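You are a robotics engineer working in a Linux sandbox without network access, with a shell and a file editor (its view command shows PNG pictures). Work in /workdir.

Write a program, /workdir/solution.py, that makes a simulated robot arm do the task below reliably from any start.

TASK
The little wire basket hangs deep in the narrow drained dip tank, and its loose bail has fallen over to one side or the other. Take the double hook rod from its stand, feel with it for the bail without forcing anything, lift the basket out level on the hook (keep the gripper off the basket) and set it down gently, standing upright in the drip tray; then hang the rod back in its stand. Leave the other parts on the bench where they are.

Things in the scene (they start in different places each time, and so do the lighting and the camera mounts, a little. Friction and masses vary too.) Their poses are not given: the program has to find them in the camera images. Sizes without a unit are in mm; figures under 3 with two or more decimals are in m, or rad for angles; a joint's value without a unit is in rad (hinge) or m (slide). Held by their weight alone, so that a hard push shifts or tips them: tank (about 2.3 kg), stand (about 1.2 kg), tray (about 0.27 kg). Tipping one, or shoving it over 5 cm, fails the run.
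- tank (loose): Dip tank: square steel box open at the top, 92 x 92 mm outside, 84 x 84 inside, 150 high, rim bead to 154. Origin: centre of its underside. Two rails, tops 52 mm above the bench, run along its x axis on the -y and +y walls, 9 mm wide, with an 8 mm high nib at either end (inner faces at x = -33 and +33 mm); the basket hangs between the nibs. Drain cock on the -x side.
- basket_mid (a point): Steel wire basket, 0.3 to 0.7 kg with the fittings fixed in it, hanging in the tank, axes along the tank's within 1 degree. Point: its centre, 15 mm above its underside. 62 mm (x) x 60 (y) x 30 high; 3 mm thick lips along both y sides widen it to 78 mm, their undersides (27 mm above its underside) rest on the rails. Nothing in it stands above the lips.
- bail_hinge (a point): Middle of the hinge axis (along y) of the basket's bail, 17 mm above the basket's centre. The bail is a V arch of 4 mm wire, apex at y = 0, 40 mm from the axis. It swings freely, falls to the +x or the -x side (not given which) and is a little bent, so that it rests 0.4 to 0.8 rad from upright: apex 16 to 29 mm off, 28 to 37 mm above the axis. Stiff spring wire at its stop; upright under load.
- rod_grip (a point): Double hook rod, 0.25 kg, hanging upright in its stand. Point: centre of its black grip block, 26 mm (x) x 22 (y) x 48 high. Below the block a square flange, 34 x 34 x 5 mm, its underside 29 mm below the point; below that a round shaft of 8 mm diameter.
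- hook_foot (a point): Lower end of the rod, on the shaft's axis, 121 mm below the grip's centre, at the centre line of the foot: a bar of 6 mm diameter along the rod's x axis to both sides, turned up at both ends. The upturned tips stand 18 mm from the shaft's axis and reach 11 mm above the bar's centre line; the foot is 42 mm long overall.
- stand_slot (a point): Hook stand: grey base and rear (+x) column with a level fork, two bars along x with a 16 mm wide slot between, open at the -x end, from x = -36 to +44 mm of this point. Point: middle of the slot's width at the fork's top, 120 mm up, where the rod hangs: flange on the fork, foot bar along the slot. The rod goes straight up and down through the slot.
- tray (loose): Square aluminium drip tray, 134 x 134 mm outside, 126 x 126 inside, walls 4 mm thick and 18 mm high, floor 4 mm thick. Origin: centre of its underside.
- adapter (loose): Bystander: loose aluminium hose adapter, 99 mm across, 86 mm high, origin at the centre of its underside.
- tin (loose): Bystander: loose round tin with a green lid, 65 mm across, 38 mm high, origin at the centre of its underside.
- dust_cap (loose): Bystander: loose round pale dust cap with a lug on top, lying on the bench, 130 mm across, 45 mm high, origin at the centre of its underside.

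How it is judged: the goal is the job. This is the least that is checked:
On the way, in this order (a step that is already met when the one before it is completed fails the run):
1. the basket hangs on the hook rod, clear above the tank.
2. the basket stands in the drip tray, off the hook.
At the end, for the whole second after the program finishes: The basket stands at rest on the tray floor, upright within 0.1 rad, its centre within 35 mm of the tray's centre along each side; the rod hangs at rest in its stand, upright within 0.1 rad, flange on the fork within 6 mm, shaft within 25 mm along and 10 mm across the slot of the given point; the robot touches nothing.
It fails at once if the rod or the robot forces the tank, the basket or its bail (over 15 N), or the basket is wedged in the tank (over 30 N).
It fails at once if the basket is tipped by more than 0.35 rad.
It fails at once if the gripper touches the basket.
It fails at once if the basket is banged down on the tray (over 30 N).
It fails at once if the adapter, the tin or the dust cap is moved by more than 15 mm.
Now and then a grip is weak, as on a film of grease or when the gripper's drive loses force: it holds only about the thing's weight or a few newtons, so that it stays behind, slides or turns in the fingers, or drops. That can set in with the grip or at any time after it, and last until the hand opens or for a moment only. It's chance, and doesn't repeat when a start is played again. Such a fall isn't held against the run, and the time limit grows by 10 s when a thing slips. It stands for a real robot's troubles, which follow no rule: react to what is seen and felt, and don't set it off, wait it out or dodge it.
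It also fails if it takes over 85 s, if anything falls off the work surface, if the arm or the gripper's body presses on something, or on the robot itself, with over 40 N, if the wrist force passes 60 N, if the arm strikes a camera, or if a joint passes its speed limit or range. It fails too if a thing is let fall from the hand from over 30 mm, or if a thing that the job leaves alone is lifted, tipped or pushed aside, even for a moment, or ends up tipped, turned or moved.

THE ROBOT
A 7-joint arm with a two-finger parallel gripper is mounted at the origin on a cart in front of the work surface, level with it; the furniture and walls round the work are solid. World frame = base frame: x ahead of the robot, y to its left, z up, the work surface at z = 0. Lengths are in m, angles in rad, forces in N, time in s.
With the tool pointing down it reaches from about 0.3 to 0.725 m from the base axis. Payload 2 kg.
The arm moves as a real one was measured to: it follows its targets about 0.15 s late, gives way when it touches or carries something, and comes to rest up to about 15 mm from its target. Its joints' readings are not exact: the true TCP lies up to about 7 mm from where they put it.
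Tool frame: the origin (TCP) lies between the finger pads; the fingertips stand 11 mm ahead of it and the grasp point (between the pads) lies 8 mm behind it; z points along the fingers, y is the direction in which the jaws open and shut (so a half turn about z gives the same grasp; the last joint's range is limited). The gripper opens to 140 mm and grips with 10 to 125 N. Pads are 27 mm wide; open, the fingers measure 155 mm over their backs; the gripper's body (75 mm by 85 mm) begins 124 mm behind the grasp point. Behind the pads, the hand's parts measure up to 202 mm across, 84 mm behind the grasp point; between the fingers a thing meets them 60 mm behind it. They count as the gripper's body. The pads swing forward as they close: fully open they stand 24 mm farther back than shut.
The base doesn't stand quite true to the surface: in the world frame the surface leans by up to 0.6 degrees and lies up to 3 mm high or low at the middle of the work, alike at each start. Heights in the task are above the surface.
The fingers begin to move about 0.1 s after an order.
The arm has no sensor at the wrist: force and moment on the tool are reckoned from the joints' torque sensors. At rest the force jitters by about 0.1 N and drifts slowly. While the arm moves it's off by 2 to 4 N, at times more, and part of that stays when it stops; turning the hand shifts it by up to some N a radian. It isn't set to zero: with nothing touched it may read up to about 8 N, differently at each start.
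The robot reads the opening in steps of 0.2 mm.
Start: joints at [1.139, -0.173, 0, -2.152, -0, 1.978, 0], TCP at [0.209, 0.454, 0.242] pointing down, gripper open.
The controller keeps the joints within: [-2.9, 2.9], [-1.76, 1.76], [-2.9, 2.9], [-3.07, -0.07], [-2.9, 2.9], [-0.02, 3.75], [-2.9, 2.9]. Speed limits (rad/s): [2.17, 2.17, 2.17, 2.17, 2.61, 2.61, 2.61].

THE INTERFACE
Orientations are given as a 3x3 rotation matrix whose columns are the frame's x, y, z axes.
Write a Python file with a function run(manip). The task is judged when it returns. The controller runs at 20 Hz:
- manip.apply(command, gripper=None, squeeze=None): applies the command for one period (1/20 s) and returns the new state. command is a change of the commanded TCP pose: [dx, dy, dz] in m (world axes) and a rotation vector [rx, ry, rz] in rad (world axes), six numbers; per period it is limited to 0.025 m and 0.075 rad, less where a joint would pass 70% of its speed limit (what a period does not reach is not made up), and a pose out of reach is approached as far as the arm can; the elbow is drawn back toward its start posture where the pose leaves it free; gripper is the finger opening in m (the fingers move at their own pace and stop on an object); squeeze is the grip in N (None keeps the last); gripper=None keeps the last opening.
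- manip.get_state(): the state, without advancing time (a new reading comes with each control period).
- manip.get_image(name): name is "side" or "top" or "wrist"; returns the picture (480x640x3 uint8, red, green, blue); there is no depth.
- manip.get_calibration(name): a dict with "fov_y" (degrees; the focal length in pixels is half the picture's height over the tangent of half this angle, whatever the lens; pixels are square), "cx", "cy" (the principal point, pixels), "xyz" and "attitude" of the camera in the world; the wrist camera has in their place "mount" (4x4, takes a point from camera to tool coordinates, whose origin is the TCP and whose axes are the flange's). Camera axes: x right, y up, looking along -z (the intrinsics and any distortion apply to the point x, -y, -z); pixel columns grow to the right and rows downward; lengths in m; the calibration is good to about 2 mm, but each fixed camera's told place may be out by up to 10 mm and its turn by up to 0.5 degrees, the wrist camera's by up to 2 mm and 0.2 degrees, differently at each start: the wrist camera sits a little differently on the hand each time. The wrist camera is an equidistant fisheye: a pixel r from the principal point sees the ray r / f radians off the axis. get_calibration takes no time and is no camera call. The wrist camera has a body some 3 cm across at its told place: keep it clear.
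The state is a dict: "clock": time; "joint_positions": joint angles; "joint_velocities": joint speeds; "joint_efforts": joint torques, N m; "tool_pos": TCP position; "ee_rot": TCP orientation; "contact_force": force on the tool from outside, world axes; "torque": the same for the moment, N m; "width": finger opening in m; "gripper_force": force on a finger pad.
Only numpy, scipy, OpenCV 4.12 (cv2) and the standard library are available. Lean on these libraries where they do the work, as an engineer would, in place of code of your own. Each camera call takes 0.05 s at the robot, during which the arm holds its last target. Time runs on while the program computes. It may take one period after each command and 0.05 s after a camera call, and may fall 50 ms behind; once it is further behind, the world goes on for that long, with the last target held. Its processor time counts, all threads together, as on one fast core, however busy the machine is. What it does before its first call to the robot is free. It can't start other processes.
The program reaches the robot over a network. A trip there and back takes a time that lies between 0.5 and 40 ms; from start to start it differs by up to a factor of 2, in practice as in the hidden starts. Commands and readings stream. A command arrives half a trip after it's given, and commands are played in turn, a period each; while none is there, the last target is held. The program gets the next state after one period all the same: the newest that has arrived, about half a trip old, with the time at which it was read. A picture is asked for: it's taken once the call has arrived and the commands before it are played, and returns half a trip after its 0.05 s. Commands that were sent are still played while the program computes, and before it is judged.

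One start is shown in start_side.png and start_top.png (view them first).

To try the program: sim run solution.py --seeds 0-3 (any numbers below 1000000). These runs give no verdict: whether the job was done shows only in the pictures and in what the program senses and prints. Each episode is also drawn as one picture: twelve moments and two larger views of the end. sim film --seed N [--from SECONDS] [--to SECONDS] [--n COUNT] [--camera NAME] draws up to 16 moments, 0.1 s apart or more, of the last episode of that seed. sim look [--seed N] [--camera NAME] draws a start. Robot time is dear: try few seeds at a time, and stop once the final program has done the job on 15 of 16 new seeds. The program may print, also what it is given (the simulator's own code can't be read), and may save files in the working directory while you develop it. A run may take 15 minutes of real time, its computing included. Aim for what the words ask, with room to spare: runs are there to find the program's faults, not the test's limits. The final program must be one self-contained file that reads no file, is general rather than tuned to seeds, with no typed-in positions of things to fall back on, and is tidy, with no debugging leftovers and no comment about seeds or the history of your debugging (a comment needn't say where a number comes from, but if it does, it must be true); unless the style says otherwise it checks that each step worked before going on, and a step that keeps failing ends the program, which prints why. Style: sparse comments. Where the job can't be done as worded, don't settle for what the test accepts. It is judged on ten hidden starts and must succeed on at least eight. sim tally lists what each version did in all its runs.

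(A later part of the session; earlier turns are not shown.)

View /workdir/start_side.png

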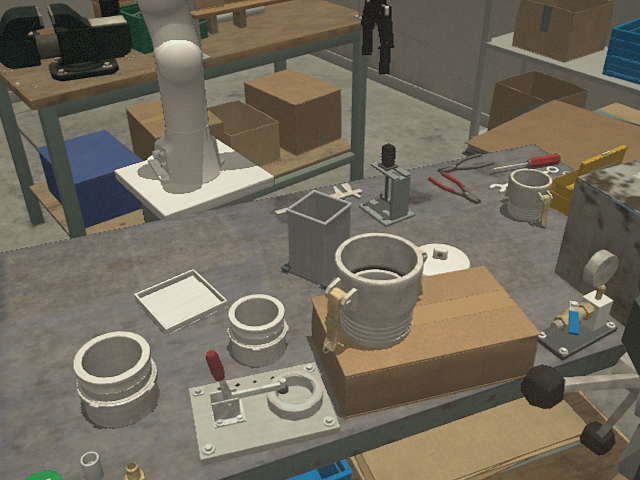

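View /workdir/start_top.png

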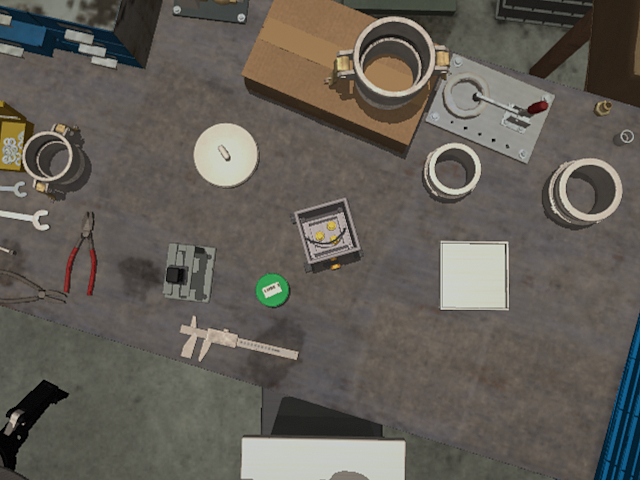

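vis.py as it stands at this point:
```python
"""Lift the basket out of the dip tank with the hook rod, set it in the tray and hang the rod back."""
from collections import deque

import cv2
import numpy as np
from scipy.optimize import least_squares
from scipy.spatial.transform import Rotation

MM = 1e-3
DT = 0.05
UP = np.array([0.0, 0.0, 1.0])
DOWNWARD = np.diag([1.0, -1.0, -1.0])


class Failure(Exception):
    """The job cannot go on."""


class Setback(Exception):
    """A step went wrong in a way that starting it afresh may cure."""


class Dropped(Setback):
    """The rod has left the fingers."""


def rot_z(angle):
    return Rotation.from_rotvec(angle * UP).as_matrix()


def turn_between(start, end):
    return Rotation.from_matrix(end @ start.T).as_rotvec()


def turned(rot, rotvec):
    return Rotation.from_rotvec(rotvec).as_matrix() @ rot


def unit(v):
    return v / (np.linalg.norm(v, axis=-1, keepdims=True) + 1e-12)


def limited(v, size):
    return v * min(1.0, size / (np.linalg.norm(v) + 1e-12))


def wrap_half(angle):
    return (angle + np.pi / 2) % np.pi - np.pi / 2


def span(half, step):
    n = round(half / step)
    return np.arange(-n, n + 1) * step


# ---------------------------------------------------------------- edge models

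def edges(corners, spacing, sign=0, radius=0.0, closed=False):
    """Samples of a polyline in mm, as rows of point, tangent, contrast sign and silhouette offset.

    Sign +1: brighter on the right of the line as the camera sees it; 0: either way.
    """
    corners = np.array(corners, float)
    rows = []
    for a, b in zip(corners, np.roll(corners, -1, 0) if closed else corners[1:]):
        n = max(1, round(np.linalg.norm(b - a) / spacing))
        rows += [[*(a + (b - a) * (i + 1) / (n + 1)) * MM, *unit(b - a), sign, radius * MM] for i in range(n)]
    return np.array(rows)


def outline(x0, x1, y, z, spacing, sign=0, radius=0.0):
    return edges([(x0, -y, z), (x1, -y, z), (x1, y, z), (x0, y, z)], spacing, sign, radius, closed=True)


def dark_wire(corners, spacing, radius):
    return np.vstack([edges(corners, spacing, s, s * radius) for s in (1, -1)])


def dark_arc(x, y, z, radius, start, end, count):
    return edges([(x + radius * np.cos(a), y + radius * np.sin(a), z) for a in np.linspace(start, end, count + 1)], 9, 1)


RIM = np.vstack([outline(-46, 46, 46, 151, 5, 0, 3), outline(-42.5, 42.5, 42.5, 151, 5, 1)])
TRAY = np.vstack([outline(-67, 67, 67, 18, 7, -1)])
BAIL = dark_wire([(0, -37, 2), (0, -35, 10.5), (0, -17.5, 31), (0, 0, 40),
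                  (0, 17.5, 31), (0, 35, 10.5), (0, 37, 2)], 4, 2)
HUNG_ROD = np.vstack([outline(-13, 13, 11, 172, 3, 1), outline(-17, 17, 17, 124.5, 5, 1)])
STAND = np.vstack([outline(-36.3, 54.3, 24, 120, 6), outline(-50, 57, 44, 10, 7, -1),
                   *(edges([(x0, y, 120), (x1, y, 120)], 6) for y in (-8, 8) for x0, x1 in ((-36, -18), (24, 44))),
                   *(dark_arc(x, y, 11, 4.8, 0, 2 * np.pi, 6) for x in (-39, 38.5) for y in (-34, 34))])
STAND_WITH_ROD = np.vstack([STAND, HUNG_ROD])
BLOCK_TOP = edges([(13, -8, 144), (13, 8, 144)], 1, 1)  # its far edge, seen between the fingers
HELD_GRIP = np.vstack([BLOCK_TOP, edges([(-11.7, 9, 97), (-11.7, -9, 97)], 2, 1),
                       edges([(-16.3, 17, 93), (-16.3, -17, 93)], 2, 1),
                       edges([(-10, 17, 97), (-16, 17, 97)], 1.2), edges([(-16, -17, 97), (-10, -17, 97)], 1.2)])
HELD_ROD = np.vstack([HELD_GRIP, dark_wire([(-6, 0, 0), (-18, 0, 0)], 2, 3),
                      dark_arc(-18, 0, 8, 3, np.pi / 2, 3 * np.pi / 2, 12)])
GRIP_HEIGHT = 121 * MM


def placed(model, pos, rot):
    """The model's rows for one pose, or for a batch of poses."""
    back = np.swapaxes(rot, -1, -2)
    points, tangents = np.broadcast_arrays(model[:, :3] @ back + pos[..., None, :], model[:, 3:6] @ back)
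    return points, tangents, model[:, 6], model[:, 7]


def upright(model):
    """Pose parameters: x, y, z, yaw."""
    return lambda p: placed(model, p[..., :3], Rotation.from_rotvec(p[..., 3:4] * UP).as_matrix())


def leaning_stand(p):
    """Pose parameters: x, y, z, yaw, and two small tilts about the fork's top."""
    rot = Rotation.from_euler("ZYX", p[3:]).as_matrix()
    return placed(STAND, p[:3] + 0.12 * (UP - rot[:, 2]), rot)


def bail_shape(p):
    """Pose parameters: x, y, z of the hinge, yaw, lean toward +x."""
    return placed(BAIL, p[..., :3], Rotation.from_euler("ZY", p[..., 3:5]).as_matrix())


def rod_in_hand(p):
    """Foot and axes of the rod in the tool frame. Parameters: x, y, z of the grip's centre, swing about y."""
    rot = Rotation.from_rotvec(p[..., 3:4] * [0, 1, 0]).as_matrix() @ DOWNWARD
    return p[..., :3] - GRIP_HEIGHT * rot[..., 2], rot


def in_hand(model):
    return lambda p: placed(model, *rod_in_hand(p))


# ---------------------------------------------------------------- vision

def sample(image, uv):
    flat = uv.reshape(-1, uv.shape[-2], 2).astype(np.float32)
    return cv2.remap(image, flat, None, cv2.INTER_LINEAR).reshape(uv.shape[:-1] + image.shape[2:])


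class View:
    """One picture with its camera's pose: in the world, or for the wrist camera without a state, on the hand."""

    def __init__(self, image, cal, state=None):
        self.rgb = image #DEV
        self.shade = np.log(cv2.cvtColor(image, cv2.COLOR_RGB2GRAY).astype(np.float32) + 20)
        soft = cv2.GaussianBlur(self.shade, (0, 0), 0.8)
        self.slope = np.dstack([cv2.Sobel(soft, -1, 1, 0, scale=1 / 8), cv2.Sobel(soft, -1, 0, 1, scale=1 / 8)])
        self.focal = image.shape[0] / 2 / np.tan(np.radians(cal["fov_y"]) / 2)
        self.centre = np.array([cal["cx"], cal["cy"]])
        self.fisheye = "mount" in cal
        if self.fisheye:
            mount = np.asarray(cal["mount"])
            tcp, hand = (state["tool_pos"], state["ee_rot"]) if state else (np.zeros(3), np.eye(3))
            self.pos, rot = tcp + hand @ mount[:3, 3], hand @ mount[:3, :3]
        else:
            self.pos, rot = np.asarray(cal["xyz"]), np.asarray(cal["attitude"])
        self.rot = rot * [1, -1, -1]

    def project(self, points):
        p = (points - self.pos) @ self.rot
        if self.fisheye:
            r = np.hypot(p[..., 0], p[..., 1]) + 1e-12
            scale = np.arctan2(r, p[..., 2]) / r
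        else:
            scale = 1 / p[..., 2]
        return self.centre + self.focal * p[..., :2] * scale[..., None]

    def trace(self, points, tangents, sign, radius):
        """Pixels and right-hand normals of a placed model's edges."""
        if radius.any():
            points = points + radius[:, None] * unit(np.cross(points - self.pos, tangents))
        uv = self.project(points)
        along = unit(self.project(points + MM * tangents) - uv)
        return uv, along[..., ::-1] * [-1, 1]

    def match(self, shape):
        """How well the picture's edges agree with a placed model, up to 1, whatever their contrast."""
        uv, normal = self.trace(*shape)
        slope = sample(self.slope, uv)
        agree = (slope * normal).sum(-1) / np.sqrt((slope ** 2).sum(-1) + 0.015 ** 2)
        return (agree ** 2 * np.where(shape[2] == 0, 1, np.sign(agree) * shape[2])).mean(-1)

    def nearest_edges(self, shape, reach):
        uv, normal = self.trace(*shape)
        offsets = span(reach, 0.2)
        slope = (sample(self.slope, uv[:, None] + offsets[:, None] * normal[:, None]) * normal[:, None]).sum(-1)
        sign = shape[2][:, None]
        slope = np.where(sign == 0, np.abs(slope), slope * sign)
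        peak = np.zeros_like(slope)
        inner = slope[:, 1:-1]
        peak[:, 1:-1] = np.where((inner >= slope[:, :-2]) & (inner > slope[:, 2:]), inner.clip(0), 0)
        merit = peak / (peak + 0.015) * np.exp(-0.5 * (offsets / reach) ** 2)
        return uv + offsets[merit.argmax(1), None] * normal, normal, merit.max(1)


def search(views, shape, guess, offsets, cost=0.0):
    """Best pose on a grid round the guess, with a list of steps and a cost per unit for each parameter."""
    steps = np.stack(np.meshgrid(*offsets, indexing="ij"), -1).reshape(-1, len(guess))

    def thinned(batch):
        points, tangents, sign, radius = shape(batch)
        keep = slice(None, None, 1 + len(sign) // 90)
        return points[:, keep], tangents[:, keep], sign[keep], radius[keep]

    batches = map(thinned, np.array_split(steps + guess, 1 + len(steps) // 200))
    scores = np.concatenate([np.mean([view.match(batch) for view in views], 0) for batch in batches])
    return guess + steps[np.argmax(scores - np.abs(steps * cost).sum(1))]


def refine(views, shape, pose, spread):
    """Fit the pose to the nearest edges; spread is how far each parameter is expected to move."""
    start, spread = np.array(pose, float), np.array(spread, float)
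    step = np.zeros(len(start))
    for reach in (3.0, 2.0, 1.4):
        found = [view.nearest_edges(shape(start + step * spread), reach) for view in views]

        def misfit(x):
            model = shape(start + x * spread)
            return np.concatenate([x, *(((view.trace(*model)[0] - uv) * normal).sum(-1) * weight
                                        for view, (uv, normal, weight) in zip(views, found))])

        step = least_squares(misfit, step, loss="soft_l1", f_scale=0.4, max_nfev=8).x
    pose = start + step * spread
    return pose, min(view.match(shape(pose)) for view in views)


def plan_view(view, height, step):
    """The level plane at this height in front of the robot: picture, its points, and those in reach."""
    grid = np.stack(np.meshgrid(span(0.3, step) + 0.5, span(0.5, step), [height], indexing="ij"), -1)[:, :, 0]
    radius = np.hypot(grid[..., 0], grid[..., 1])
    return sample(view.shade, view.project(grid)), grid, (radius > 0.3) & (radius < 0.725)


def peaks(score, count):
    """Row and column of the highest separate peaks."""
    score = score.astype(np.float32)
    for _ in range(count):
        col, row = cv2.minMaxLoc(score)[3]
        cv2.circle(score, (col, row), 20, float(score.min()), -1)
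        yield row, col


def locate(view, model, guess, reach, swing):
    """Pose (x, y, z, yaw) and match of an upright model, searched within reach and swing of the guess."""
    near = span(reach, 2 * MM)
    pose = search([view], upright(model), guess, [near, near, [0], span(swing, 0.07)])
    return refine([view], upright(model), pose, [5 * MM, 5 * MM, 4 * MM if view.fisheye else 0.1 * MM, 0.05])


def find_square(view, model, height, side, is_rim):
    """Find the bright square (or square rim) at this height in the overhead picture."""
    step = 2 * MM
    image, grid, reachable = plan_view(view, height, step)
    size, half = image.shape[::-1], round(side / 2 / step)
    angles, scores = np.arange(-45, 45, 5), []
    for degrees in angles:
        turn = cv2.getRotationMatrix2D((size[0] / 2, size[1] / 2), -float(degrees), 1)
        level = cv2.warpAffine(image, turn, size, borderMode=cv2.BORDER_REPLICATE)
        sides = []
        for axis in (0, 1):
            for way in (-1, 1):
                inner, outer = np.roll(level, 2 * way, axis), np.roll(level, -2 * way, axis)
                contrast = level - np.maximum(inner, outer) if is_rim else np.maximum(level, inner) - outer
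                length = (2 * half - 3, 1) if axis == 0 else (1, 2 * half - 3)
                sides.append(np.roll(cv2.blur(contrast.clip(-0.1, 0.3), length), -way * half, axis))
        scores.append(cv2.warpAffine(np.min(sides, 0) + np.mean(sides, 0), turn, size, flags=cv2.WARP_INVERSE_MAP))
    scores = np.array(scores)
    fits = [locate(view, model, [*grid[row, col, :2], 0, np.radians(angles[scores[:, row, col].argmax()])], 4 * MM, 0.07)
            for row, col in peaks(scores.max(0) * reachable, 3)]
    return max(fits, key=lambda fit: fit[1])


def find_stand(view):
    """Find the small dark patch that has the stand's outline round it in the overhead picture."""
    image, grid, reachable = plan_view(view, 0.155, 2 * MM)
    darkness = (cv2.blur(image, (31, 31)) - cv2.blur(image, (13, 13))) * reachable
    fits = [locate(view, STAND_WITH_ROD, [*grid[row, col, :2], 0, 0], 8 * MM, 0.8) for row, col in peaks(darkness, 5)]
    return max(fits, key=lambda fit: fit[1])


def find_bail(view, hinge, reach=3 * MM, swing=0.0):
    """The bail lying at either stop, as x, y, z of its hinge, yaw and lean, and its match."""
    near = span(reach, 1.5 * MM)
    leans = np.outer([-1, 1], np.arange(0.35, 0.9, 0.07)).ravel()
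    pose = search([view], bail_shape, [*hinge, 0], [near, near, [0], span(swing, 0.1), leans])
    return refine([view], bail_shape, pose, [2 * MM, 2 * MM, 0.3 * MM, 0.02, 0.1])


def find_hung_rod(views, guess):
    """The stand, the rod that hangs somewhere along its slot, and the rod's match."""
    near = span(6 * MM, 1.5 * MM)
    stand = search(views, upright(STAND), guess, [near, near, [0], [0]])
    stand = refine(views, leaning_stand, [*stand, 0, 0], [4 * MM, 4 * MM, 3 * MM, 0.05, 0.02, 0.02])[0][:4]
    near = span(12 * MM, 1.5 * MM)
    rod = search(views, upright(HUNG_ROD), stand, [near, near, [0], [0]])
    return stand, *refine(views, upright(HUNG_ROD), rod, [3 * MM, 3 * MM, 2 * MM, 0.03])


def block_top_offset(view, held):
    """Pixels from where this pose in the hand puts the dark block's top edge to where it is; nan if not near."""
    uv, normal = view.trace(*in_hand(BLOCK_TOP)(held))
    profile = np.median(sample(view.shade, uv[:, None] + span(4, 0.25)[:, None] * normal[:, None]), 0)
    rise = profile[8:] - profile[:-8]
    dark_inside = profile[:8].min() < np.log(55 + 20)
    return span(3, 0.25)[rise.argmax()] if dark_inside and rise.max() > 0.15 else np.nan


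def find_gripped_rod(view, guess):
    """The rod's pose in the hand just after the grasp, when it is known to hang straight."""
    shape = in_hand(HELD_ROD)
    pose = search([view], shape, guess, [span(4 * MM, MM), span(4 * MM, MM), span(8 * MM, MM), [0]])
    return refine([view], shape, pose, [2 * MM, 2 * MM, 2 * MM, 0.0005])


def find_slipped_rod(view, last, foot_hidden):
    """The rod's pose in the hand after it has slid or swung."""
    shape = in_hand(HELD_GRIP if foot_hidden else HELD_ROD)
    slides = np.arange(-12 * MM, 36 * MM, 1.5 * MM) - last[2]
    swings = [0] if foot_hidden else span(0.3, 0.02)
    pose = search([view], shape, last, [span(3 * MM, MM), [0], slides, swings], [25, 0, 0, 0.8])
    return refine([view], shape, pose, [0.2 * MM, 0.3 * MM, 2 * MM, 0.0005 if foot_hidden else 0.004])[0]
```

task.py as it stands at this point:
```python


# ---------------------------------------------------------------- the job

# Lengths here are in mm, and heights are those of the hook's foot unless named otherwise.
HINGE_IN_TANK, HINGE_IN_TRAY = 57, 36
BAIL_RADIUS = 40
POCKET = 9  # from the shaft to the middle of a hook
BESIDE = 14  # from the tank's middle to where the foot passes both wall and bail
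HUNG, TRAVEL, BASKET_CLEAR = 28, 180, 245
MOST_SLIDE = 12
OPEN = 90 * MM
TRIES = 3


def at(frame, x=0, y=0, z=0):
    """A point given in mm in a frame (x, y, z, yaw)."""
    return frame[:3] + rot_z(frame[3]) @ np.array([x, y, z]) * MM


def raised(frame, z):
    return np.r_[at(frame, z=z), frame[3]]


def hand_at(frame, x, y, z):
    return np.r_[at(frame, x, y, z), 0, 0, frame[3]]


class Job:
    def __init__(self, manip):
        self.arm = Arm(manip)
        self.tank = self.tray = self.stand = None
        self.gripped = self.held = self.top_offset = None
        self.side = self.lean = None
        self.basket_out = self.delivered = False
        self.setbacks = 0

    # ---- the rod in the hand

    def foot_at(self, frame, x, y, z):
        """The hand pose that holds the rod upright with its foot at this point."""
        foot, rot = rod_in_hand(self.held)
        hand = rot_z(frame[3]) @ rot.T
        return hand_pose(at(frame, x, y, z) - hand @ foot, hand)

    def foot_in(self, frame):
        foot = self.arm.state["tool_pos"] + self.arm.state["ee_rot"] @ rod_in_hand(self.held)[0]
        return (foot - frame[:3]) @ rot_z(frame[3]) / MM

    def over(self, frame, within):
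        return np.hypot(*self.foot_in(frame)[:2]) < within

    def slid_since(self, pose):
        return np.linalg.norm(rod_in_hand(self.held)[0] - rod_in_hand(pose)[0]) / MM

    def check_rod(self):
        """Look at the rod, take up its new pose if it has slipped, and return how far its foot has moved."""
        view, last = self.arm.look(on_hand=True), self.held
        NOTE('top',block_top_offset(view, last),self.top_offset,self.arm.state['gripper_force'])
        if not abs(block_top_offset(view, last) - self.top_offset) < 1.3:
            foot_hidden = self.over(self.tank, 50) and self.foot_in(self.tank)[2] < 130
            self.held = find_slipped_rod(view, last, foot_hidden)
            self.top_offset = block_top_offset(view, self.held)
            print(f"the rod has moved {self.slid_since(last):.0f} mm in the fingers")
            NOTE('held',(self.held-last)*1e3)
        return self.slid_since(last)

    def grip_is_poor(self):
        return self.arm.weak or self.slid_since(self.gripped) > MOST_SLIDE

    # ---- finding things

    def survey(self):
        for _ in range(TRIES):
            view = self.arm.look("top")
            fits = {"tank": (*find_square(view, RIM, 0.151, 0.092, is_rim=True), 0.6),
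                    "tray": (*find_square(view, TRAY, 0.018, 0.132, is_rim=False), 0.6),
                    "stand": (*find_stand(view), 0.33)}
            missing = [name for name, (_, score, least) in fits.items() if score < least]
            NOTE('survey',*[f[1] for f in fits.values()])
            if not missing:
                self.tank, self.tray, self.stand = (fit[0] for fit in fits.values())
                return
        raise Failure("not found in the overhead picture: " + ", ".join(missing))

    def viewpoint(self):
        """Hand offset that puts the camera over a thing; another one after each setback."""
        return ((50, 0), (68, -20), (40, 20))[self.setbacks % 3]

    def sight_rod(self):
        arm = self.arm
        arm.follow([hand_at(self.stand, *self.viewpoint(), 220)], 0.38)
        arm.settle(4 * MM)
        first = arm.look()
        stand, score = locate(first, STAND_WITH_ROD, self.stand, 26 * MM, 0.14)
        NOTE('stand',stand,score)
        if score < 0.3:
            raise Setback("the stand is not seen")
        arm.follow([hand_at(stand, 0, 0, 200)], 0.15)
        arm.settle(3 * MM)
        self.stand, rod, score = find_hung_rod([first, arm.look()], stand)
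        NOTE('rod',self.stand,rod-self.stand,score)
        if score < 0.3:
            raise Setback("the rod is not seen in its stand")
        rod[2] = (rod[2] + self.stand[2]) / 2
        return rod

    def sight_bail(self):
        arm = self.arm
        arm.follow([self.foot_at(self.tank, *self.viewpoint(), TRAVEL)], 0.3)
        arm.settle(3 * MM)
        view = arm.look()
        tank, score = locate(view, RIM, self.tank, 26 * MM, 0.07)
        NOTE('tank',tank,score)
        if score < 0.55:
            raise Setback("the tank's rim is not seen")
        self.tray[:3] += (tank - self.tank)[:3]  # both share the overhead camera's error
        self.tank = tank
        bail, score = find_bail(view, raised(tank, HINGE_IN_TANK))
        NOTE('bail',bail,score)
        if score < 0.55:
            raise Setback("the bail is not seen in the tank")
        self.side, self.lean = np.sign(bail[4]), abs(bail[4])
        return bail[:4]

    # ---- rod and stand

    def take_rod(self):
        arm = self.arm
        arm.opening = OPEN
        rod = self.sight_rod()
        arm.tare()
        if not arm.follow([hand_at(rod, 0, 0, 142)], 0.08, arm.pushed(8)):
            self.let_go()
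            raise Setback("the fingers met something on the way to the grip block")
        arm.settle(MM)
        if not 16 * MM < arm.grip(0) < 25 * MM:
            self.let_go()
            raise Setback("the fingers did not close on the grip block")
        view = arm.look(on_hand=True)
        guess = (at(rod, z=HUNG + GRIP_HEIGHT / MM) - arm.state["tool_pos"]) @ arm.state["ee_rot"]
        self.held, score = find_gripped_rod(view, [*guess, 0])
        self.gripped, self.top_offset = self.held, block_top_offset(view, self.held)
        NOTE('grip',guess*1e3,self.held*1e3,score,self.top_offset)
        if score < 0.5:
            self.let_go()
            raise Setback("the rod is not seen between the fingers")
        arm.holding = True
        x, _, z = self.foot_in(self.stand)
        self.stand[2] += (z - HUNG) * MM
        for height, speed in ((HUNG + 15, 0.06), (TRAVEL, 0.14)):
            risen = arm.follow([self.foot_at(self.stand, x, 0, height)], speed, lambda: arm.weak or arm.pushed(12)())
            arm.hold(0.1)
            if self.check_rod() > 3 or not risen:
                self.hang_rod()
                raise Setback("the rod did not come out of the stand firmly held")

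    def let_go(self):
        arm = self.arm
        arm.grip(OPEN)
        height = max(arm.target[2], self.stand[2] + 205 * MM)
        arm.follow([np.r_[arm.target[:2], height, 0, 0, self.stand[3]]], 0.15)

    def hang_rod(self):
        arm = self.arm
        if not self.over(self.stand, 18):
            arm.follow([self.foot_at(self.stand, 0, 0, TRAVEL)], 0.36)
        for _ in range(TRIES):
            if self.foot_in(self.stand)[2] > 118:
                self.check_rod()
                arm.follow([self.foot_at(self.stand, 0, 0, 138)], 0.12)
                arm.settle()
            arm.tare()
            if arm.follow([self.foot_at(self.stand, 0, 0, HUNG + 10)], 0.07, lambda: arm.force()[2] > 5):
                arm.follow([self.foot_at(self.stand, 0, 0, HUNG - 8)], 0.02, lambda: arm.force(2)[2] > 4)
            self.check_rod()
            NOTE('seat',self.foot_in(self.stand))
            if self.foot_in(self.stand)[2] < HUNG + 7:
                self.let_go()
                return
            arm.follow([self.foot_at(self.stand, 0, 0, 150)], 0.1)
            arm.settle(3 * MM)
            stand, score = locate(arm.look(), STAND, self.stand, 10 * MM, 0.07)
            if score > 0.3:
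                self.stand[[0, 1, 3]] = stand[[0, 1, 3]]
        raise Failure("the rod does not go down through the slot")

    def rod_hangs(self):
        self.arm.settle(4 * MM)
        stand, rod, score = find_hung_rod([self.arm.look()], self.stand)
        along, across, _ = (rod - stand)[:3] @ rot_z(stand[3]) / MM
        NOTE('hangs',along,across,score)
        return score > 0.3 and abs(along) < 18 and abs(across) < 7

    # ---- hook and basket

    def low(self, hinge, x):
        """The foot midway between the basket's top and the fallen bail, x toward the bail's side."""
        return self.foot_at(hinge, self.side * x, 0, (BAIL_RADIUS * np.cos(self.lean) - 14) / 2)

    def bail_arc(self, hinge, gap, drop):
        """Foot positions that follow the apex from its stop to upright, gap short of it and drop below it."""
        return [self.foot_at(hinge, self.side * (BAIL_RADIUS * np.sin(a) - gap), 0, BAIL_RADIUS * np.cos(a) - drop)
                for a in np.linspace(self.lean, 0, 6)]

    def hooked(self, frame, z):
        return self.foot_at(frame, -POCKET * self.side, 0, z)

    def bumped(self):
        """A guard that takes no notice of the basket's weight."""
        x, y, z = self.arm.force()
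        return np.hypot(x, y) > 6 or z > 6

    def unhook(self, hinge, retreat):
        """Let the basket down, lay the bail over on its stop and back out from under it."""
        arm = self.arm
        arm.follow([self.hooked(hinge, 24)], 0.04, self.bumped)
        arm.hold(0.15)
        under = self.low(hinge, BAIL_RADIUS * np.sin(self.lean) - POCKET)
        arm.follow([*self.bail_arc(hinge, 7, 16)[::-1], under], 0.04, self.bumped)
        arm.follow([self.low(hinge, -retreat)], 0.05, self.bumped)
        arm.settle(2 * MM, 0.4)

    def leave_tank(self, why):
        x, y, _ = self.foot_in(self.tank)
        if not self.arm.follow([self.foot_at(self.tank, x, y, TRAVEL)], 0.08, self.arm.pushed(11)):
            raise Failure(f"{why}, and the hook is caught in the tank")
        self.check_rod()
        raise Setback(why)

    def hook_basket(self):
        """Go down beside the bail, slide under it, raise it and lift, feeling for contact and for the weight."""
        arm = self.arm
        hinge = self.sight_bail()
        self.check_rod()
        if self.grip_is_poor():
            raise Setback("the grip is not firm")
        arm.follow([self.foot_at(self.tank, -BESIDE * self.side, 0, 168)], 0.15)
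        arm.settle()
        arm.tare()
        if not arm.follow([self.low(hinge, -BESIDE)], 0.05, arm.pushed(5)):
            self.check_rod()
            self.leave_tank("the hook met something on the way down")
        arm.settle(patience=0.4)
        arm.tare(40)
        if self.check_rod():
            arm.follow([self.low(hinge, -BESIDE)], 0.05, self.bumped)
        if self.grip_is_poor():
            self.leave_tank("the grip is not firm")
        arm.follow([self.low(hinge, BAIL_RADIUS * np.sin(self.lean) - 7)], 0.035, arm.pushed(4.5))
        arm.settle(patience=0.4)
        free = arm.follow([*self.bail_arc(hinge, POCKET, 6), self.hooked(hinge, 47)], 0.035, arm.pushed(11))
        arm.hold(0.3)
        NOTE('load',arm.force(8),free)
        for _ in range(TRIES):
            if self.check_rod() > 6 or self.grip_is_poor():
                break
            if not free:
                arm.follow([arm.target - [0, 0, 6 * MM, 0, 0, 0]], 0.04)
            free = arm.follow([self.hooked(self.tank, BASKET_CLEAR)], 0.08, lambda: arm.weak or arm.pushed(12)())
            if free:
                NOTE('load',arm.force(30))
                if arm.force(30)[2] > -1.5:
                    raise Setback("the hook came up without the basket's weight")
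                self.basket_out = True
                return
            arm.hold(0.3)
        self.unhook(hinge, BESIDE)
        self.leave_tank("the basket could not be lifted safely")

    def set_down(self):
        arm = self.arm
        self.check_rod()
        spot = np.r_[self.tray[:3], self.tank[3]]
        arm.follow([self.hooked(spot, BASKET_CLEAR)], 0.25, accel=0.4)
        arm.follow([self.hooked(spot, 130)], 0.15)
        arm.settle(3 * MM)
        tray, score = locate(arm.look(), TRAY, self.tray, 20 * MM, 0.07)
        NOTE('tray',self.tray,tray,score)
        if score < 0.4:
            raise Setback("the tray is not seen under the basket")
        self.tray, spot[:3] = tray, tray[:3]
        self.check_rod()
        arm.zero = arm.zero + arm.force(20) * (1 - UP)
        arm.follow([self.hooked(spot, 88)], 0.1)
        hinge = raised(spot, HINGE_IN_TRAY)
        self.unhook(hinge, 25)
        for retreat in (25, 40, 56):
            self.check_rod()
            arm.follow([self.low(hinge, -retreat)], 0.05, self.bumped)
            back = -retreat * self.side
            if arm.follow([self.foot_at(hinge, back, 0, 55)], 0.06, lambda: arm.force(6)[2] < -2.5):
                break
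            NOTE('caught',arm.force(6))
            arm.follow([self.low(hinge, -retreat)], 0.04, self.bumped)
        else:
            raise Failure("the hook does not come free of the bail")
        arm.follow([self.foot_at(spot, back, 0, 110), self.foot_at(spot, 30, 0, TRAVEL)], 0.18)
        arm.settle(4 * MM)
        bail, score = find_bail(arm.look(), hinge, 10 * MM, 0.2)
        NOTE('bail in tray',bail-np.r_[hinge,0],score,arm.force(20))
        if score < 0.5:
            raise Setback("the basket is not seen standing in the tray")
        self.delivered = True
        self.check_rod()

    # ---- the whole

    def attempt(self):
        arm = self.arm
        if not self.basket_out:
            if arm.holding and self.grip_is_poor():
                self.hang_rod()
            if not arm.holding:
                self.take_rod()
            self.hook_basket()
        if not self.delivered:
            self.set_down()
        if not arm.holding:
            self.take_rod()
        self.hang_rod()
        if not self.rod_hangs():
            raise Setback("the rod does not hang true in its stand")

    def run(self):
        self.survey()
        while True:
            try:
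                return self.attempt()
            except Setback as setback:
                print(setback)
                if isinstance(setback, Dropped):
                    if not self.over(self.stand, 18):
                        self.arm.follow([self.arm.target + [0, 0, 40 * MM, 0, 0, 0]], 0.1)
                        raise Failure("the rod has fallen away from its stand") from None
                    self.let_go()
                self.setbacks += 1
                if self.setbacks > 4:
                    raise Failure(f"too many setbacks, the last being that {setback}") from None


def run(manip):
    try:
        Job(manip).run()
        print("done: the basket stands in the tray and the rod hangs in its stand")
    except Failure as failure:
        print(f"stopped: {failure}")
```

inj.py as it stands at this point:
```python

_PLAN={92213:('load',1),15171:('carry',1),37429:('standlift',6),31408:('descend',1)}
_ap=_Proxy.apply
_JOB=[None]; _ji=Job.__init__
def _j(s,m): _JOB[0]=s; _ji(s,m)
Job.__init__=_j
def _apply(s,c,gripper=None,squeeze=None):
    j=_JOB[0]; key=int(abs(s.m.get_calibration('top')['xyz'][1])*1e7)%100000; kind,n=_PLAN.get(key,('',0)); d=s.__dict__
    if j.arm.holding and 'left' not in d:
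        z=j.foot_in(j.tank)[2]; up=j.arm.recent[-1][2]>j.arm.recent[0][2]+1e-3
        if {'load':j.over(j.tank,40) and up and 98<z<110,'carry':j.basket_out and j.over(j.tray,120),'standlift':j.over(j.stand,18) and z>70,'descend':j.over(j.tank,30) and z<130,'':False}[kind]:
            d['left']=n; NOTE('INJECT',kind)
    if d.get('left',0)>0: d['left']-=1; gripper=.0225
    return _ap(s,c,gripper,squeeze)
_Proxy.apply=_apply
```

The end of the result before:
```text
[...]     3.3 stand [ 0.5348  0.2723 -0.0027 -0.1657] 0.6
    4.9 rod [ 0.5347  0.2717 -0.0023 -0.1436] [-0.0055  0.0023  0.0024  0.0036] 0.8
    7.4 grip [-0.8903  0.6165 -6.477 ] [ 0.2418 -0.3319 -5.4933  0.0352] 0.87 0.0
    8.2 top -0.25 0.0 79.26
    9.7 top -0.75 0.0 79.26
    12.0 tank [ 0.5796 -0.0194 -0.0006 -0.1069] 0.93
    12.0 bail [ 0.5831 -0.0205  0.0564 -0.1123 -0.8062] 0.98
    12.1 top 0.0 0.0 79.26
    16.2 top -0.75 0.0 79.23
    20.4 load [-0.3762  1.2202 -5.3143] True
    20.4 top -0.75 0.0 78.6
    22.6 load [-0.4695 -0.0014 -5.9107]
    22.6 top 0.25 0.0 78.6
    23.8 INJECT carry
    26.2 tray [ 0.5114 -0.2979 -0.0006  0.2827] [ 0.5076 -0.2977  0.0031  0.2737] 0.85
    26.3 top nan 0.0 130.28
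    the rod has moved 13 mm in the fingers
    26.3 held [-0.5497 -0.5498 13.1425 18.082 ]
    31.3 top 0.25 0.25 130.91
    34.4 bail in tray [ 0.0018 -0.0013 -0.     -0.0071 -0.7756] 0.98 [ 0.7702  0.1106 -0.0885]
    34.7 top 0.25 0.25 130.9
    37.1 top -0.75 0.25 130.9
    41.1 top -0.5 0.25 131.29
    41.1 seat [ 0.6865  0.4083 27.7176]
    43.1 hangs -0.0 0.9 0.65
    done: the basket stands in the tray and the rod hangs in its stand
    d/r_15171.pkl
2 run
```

```bash
cd /workdir; python3 - <<'E'
s=open('vis.py').read()
s=s.replace('''    swings = [0] if foot_hidden else span(0.3, 0.02)
    pose = search([view], shape, last, [span(3 * MM, MM), [0], slides, swings], [25, 0, 0, 0.8])''','''    shifts, swings = ([0], [0]) if foot_hidden else (span(3 * MM, MM), span(0.3, 0.02))
    pose = search([view], shape, last, [shifts, [0], slides, swings], [25, 0, 0, 0.8])''').replace("[0.2 * MM, 0.3 * MM, 2 * MM, 0.0005 if foot_hidden else 0.004]","[0.1 * MM, 0.3 * MM, 2 * MM, 0.0003 if foot_hidden else 0.004]")
open('vis.py','w').write(s)
s=open('task.py').read()
s=s.replace('''        if score < 0.5:
            raise Setback("the basket is not seen standing in the tray")
        self.delivered = True
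''','''        self.seen_in_tray = score > 0.5
        if not self.seen_in_tray and arm.force(20)[2] < -1.5:
            raise Setback("the basket is still on the hook")
        self.delivered = True
''').replace("self.basket_out = self.delivered = False","self.basket_out = self.delivered = self.seen_in_tray = False")
s=s.replace('''true in its stand")
''','''true in its stand")
        if not self.seen_in_tray:
            raise Failure("the basket was set down but is not seen standing in the tray")
''').replace("self.hooked(spot, 130)","self.hooked(spot, 130 + 20 * self.setbacks)")
open('task.py','w').write(s)
s=open('inj.py').read()
s=s.replace("31408:('descend',1)}","31408:('descend',1),75166:('test',2),95898:('weak',0)}").replace("'':False","'test':j.over(j.tank,40) and up and 99<z<110,'weak':j.over(j.tank,40) and up and 80<z<90,'':False")
s=s.replace("    return _ap(s,c,gripper,squeeze)","    st=_ap(s,c,gripper,squeeze)\n    if kind=='weak' and 'left' in d and 'over' not in d:\n        st=dict(st,gripper_force=30.)\n        if st['width']>.03: d['over']=1\n    return st")
s+='''
def _gs(s):
    st=s.m.get_state(); d=s.__dict__; key=int(abs(s.m.get_calibration('top')['xyz'][1])*1e7)%100000
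    return dict(st,gripper_force=30.) if key==95898 and 'left' in d and 'over' not in d else st
_Proxy.get_state=_gs
'''
open('inj.py','w').write(s)
E
cat vis.py arm.py task.py wrap.py inj.py > dev.py; for s in 4 8 10-11; do sim run dev.py --seeds $s; done > o.txt;  grep -vE "printed| top " o.txt | cut -c1-150
```

```text
seed 4: ran (76.24 s, 0.93 s of it while the program computed)
  peaks (forces smoothed over 0.04 s; joint_speed as a share of its limit): {'wrist_N': 11.0, 'joint_speed': 0.42}
    0.1 survey 0.98 0.99 0.6
    4.4 stand [ 0.5225 -0.2672  0.0044 -0.2486] 0.6
    6.0 rod [ 0.5212 -0.2672 -0.001  -0.2601] [ 0.0028 -0.0001  0.0011  0.0064] 0.73
    8.1 grip [-1.2404  0.6018 -6.5725] [ 0.2391  0.8558 -5.8094 -0.0116] 0.85 0.0
    12.8 tank [ 0.6072 -0.0043 -0.0033 -0.3425] 0.91
    12.8 bail [ 0.6068 -0.0044  0.0537 -0.3385  0.7564] 0.94
    19.2 INJECT weak
    20.9 load [ 0.0353  0.1173 -6.9209] True
    the basket could not be lifted safely
    32.5 seat [ 1.1677  0.1109 27.3655]
    35.5 stand [ 0.5211 -0.2676  0.0004 -0.2593] 0.68
    37.2 rod [ 0.5208 -0.267  -0.0003 -0.2585] [0.0009 0.0017 0.0001 0.0006] 0.74
    39.4 grip [-0.8964 -0.0574 -6.2814] [ 0.1759  0.736  -6.0499  0.0228] 0.86 0.0
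    44.0 tank [ 0.607  -0.0044 -0.0045 -0.3443] 0.98
    44.0 bail [ 0.6078 -0.0072  0.0525 -0.3386  0.7296] 0.89
    52.4 load [-0.0488 -0.0602 -6.7307] True
    54.6 load [-0.206   0.1163 -6.9351]
    58.2 tray [ 0.5061  0.2499 -0.0045 -0.0236] [ 0.5077  0.2508 -0.0026 -0.027 ] 0.7
    66.4 bail in tray [ 0.0021 -0.0026 -0.      0.0037  0.7461] 0.9 [-0.3724  0.1509 -0.0137]
    72.8 seat [ 1.3374  0.4336 27.1483]
    74.8 hangs 0.28 1.51 0.68
    done: the basket stands in the tray and the rod hangs in its stand
    d/r_95898.pkl
seed 4 drawn, picture: /workdir/pics/film_21_4.png
1 run
seed 8: ran (61.22 s, 1.12 s of it while the program computed)
  peaks (forces smoothed over 0.04 s; joint_speed as a share of its limit): {'wrist_N': 8.95, 'joint_speed': 0.36}
    0.1 survey 0.96 0.98 0.64
    3.0 stand [ 0.5263  0.2536 -0.0044 -0.1137] 0.71
    4.7 rod [ 0.5268  0.2538 -0.0055 -0.1139] [-0.0007  0.0009  0.0011  0.0155] 0.62
    6.8 grip [-0.7238  0.5872 -6.9681] [-1.3985 -0.0363 -9.9027  0.0218] 0.86 -0.25
    8.7 seat [-0.3677  0.1052 27.4861]
    the rod did not come out of the stand firmly held
    11.7 stand [ 0.5273  0.2529 -0.0054 -0.1143] 0.78
    13.4 rod [ 0.5267  0.2533 -0.0059 -0.1099] [ 0.0007 -0.0001  0.0009 -0.0029] 0.79
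    15.6 grip [-1.3669 -0.0789 -6.261 ] [ -1.3628  -0.1804 -10.0922   0.0122] 0.84 0.25
    16.9 INJECT standlift
    the rod has moved 31 mm in the fingers
    17.2 held [ -3.0032   0.6676  30.7222 -23.1424]
    the rod has left the fingers
    20.4 stand [ 0.5277  0.2525 -0.0042 -0.1112] 0.64
    22.0 rod [ 0.527   0.2537 -0.0037 -0.1141] [ 0.0017 -0.0009  0.0021 -0.0137] 0.65
    24.1 grip [-0.7353  0.5634 -6.6975] [-0.1258  0.1954 -6.8767  0.0435] 0.84 -0.25
    28.4 tank [0.5655 0.044  0.0003 0.2169] 0.94
    28.4 bail [ 0.5671  0.0441  0.0573  0.213  -0.718 ] 0.97
    36.8 load [-0.6237 -0.3667 -5.4584] True
    39.0 load [-0.0411  0.1688 -5.0357]
    42.7 tray [ 0.4691 -0.2725  0.0003 -0.1954] [ 0.4666 -0.2736  0.0016 -0.2017] 0.88
    51.0 bail in tray [ 0.0025 -0.0012 -0.     -0.0024 -0.7101] 0.97 [0.7517 0.6666 0.0068]
    57.8 seat [ 1.1733  0.3442 27.333 ]
    59.8 hangs -0.21 1.24 0.71
    done: the basket stands in the tray and the rod hangs in its stand
    d/r_37429.pkl
seed 8 drawn, picture: /workdir/pics/film_22_8.png
1 run
seed 10: ran (44.86 s, 0.76 s of it while the program computed)
  peaks (forces smoothed over 0.04 s; joint_speed as a share of its limit): {'wrist_N': 8.95, 'joint_speed': 0.4}
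    0.1 survey 0.97 0.99 0.68
    4.0 stand [ 0.4923 -0.2383 -0.0046  0.2769] 0.55
    5.7 rod [ 0.4921 -0.2381 -0.0042  0.2706] [ 0.001   0.0009  0.0027 -0.0181] 0.61
    7.8 grip [-0.8234 -0.1436 -6.5677] [ -0.4519   0.6516 -11.1703  -0.0232] 0.83 0.0
    12.7 tank [ 0.6087 -0.0363 -0.0011 -0.2876] 0.96
    12.7 bail [ 0.609  -0.0367  0.0559 -0.2885  0.5587] 0.92
    15.7 INJECT descend
    the rod has moved 6 mm in the fingers
    17.1 held [ 0.0392 -0.0276  6.2586  0.0168]
    21.2 load [-0.3496 -0.5412 -4.3386] True
    23.5 load [-0.1092 -0.1144 -4.6754]
    27.4 tray [ 0.4987  0.2321 -0.0011 -0.1326] [ 0.5019  0.233  -0.0017 -0.1346] 0.79
    35.1 bail in tray [ 0.0035 -0.0045 -0.     -0.0016  0.5902] 0.86 [ 0.1861 -0.1588  0.1262]
    41.7 seat [ 1.3401 -0.5555 28.1904]
    43.5 hangs -0.12 0.02 0.78
    done: the basket stands in the tray and the rod hangs in its stand
    d/r_31408.pkl
seed 11: ran (22.11 s, 0.72 s of it while the program computed)
  peaks (forces smoothed over 0.04 s; joint_speed as a share of its limit): {'wrist_N': 6.9, 'joint_speed': 0.22}
    0.1 survey 0.99 0.99 0.68
    3.2 stand [ 0.4799  0.2924 -0.0014 -0.3005] 0.62
    4.5 rod [ 0.4777  0.292  -0.0026 -0.3083] [-0.0017  0.0018 -0.0001  0.0309] 0.78
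    6.5 grip [-0.2073  0.5664 -6.6604] [-0.0429 -0.6789 -4.8727  0.0443] 0.91 0.0
    11.4 tank [ 0.5532 -0.0046 -0.0024 -0.3842] 0.95
    11.4 bail [ 0.554  -0.0068  0.0546 -0.3871 -0.6314] 0.96
    19.6 load [ 1.0381  0.876  -5.2872] True
    19.7 INJECT test
    the rod has left the fingers
    stopped: the rod has fallen away from its stand
    d/r_75166.pkl
seed 10 drawn, picture: /workdir/pics/film_24_10.png
seed 11 drawn, picture: /workdir/pics/film_24_11.png
2 run
```

View /workdir/pics/film_24_11.png

```bash
cd /workdir; python3 - <<'E'
import pickle,numpy as np
cal,log,pics=pickle.load(open('d/r_37429.pkl','rb'))
print([(round(l[3]['clock'],2),round(l[3]['gripper_force'])) for l in log if 6.5<l[3]['clock']<9])
cal,log,pics=pickle.load(open('d/r_75166.pkl','rb'))
print([(round(l[3]['clock'],2),round(l[3]['width']*1e3),round(l[3]['tool_pos'][2]*1e3)) for l in log if 19.5<l[3]['clock']])
E
```

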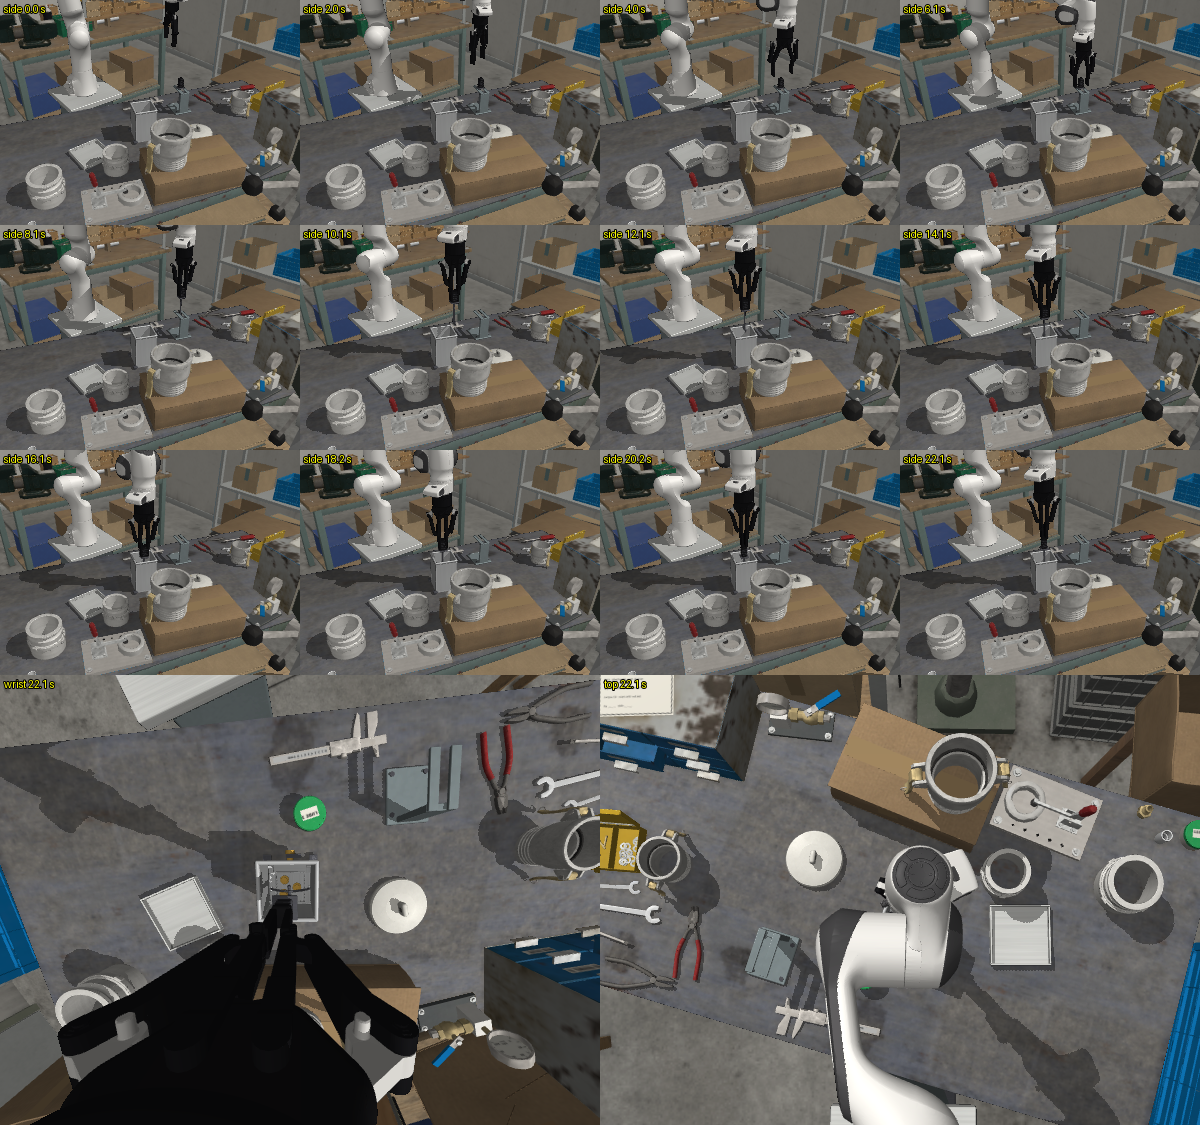

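```text
[(6.51, 0), (6.56, 7), (6.61, 79), (6.66, 79), (6.71, 79), (6.83, 79), (6.88, 48), (6.92, 44), (6.97, 44), (7.09, 44), (7.14, 44), (7.19, 44), (7.24, 44), (7.29, 44), (7.34, 44), (7.39, 44), (7.44, 44), (7.49, 44), (7.54, 44), (7.59, 44), (7.64, 44), (7.69, 44), (7.74, 44), (7.79, 44), (7.84, 44), (7.89, 44), (7.94, 44), (7.99, 44), (8.04, 44), (8.09, 44), (8.14, 44), (8.19, 44), (8.24, 44), (8.29, 44), (8.34, 44), (8.39, 44), (8.44, 43), (8.49, 43), (8.54, 43), (8.59, 43), (8.64, 43), (8.76, 45), (8.81, 44), (8.86, 0), (8.91, 0), (8.96, 0)]
[(19.53, 20, 217), (19.58, 20, 217), (19.7, 20, 217), (19.75, 20, 217), (19.8, 20, 217), (19.85, 22, 217), (19.9, 23, 219), (19.95, 16, 222), (20.0, 10, 224), (20.05, 10, 224), (20.1, 10, 223), (20.15, 10, 223), (20.2, 10, 224), (20.25, 10, 226), (20.3, 10, 229), (20.35, 10, 233), (20.4, 10, 237), (20.45, 10, 242), (20.5, 10, 247), (20.55, 10, 251), (20.6, 10, 254), (20.65, 10, 257), (20.7, 10, 259), (20.75, 10, 261), (20.8, 10, 263)]
```

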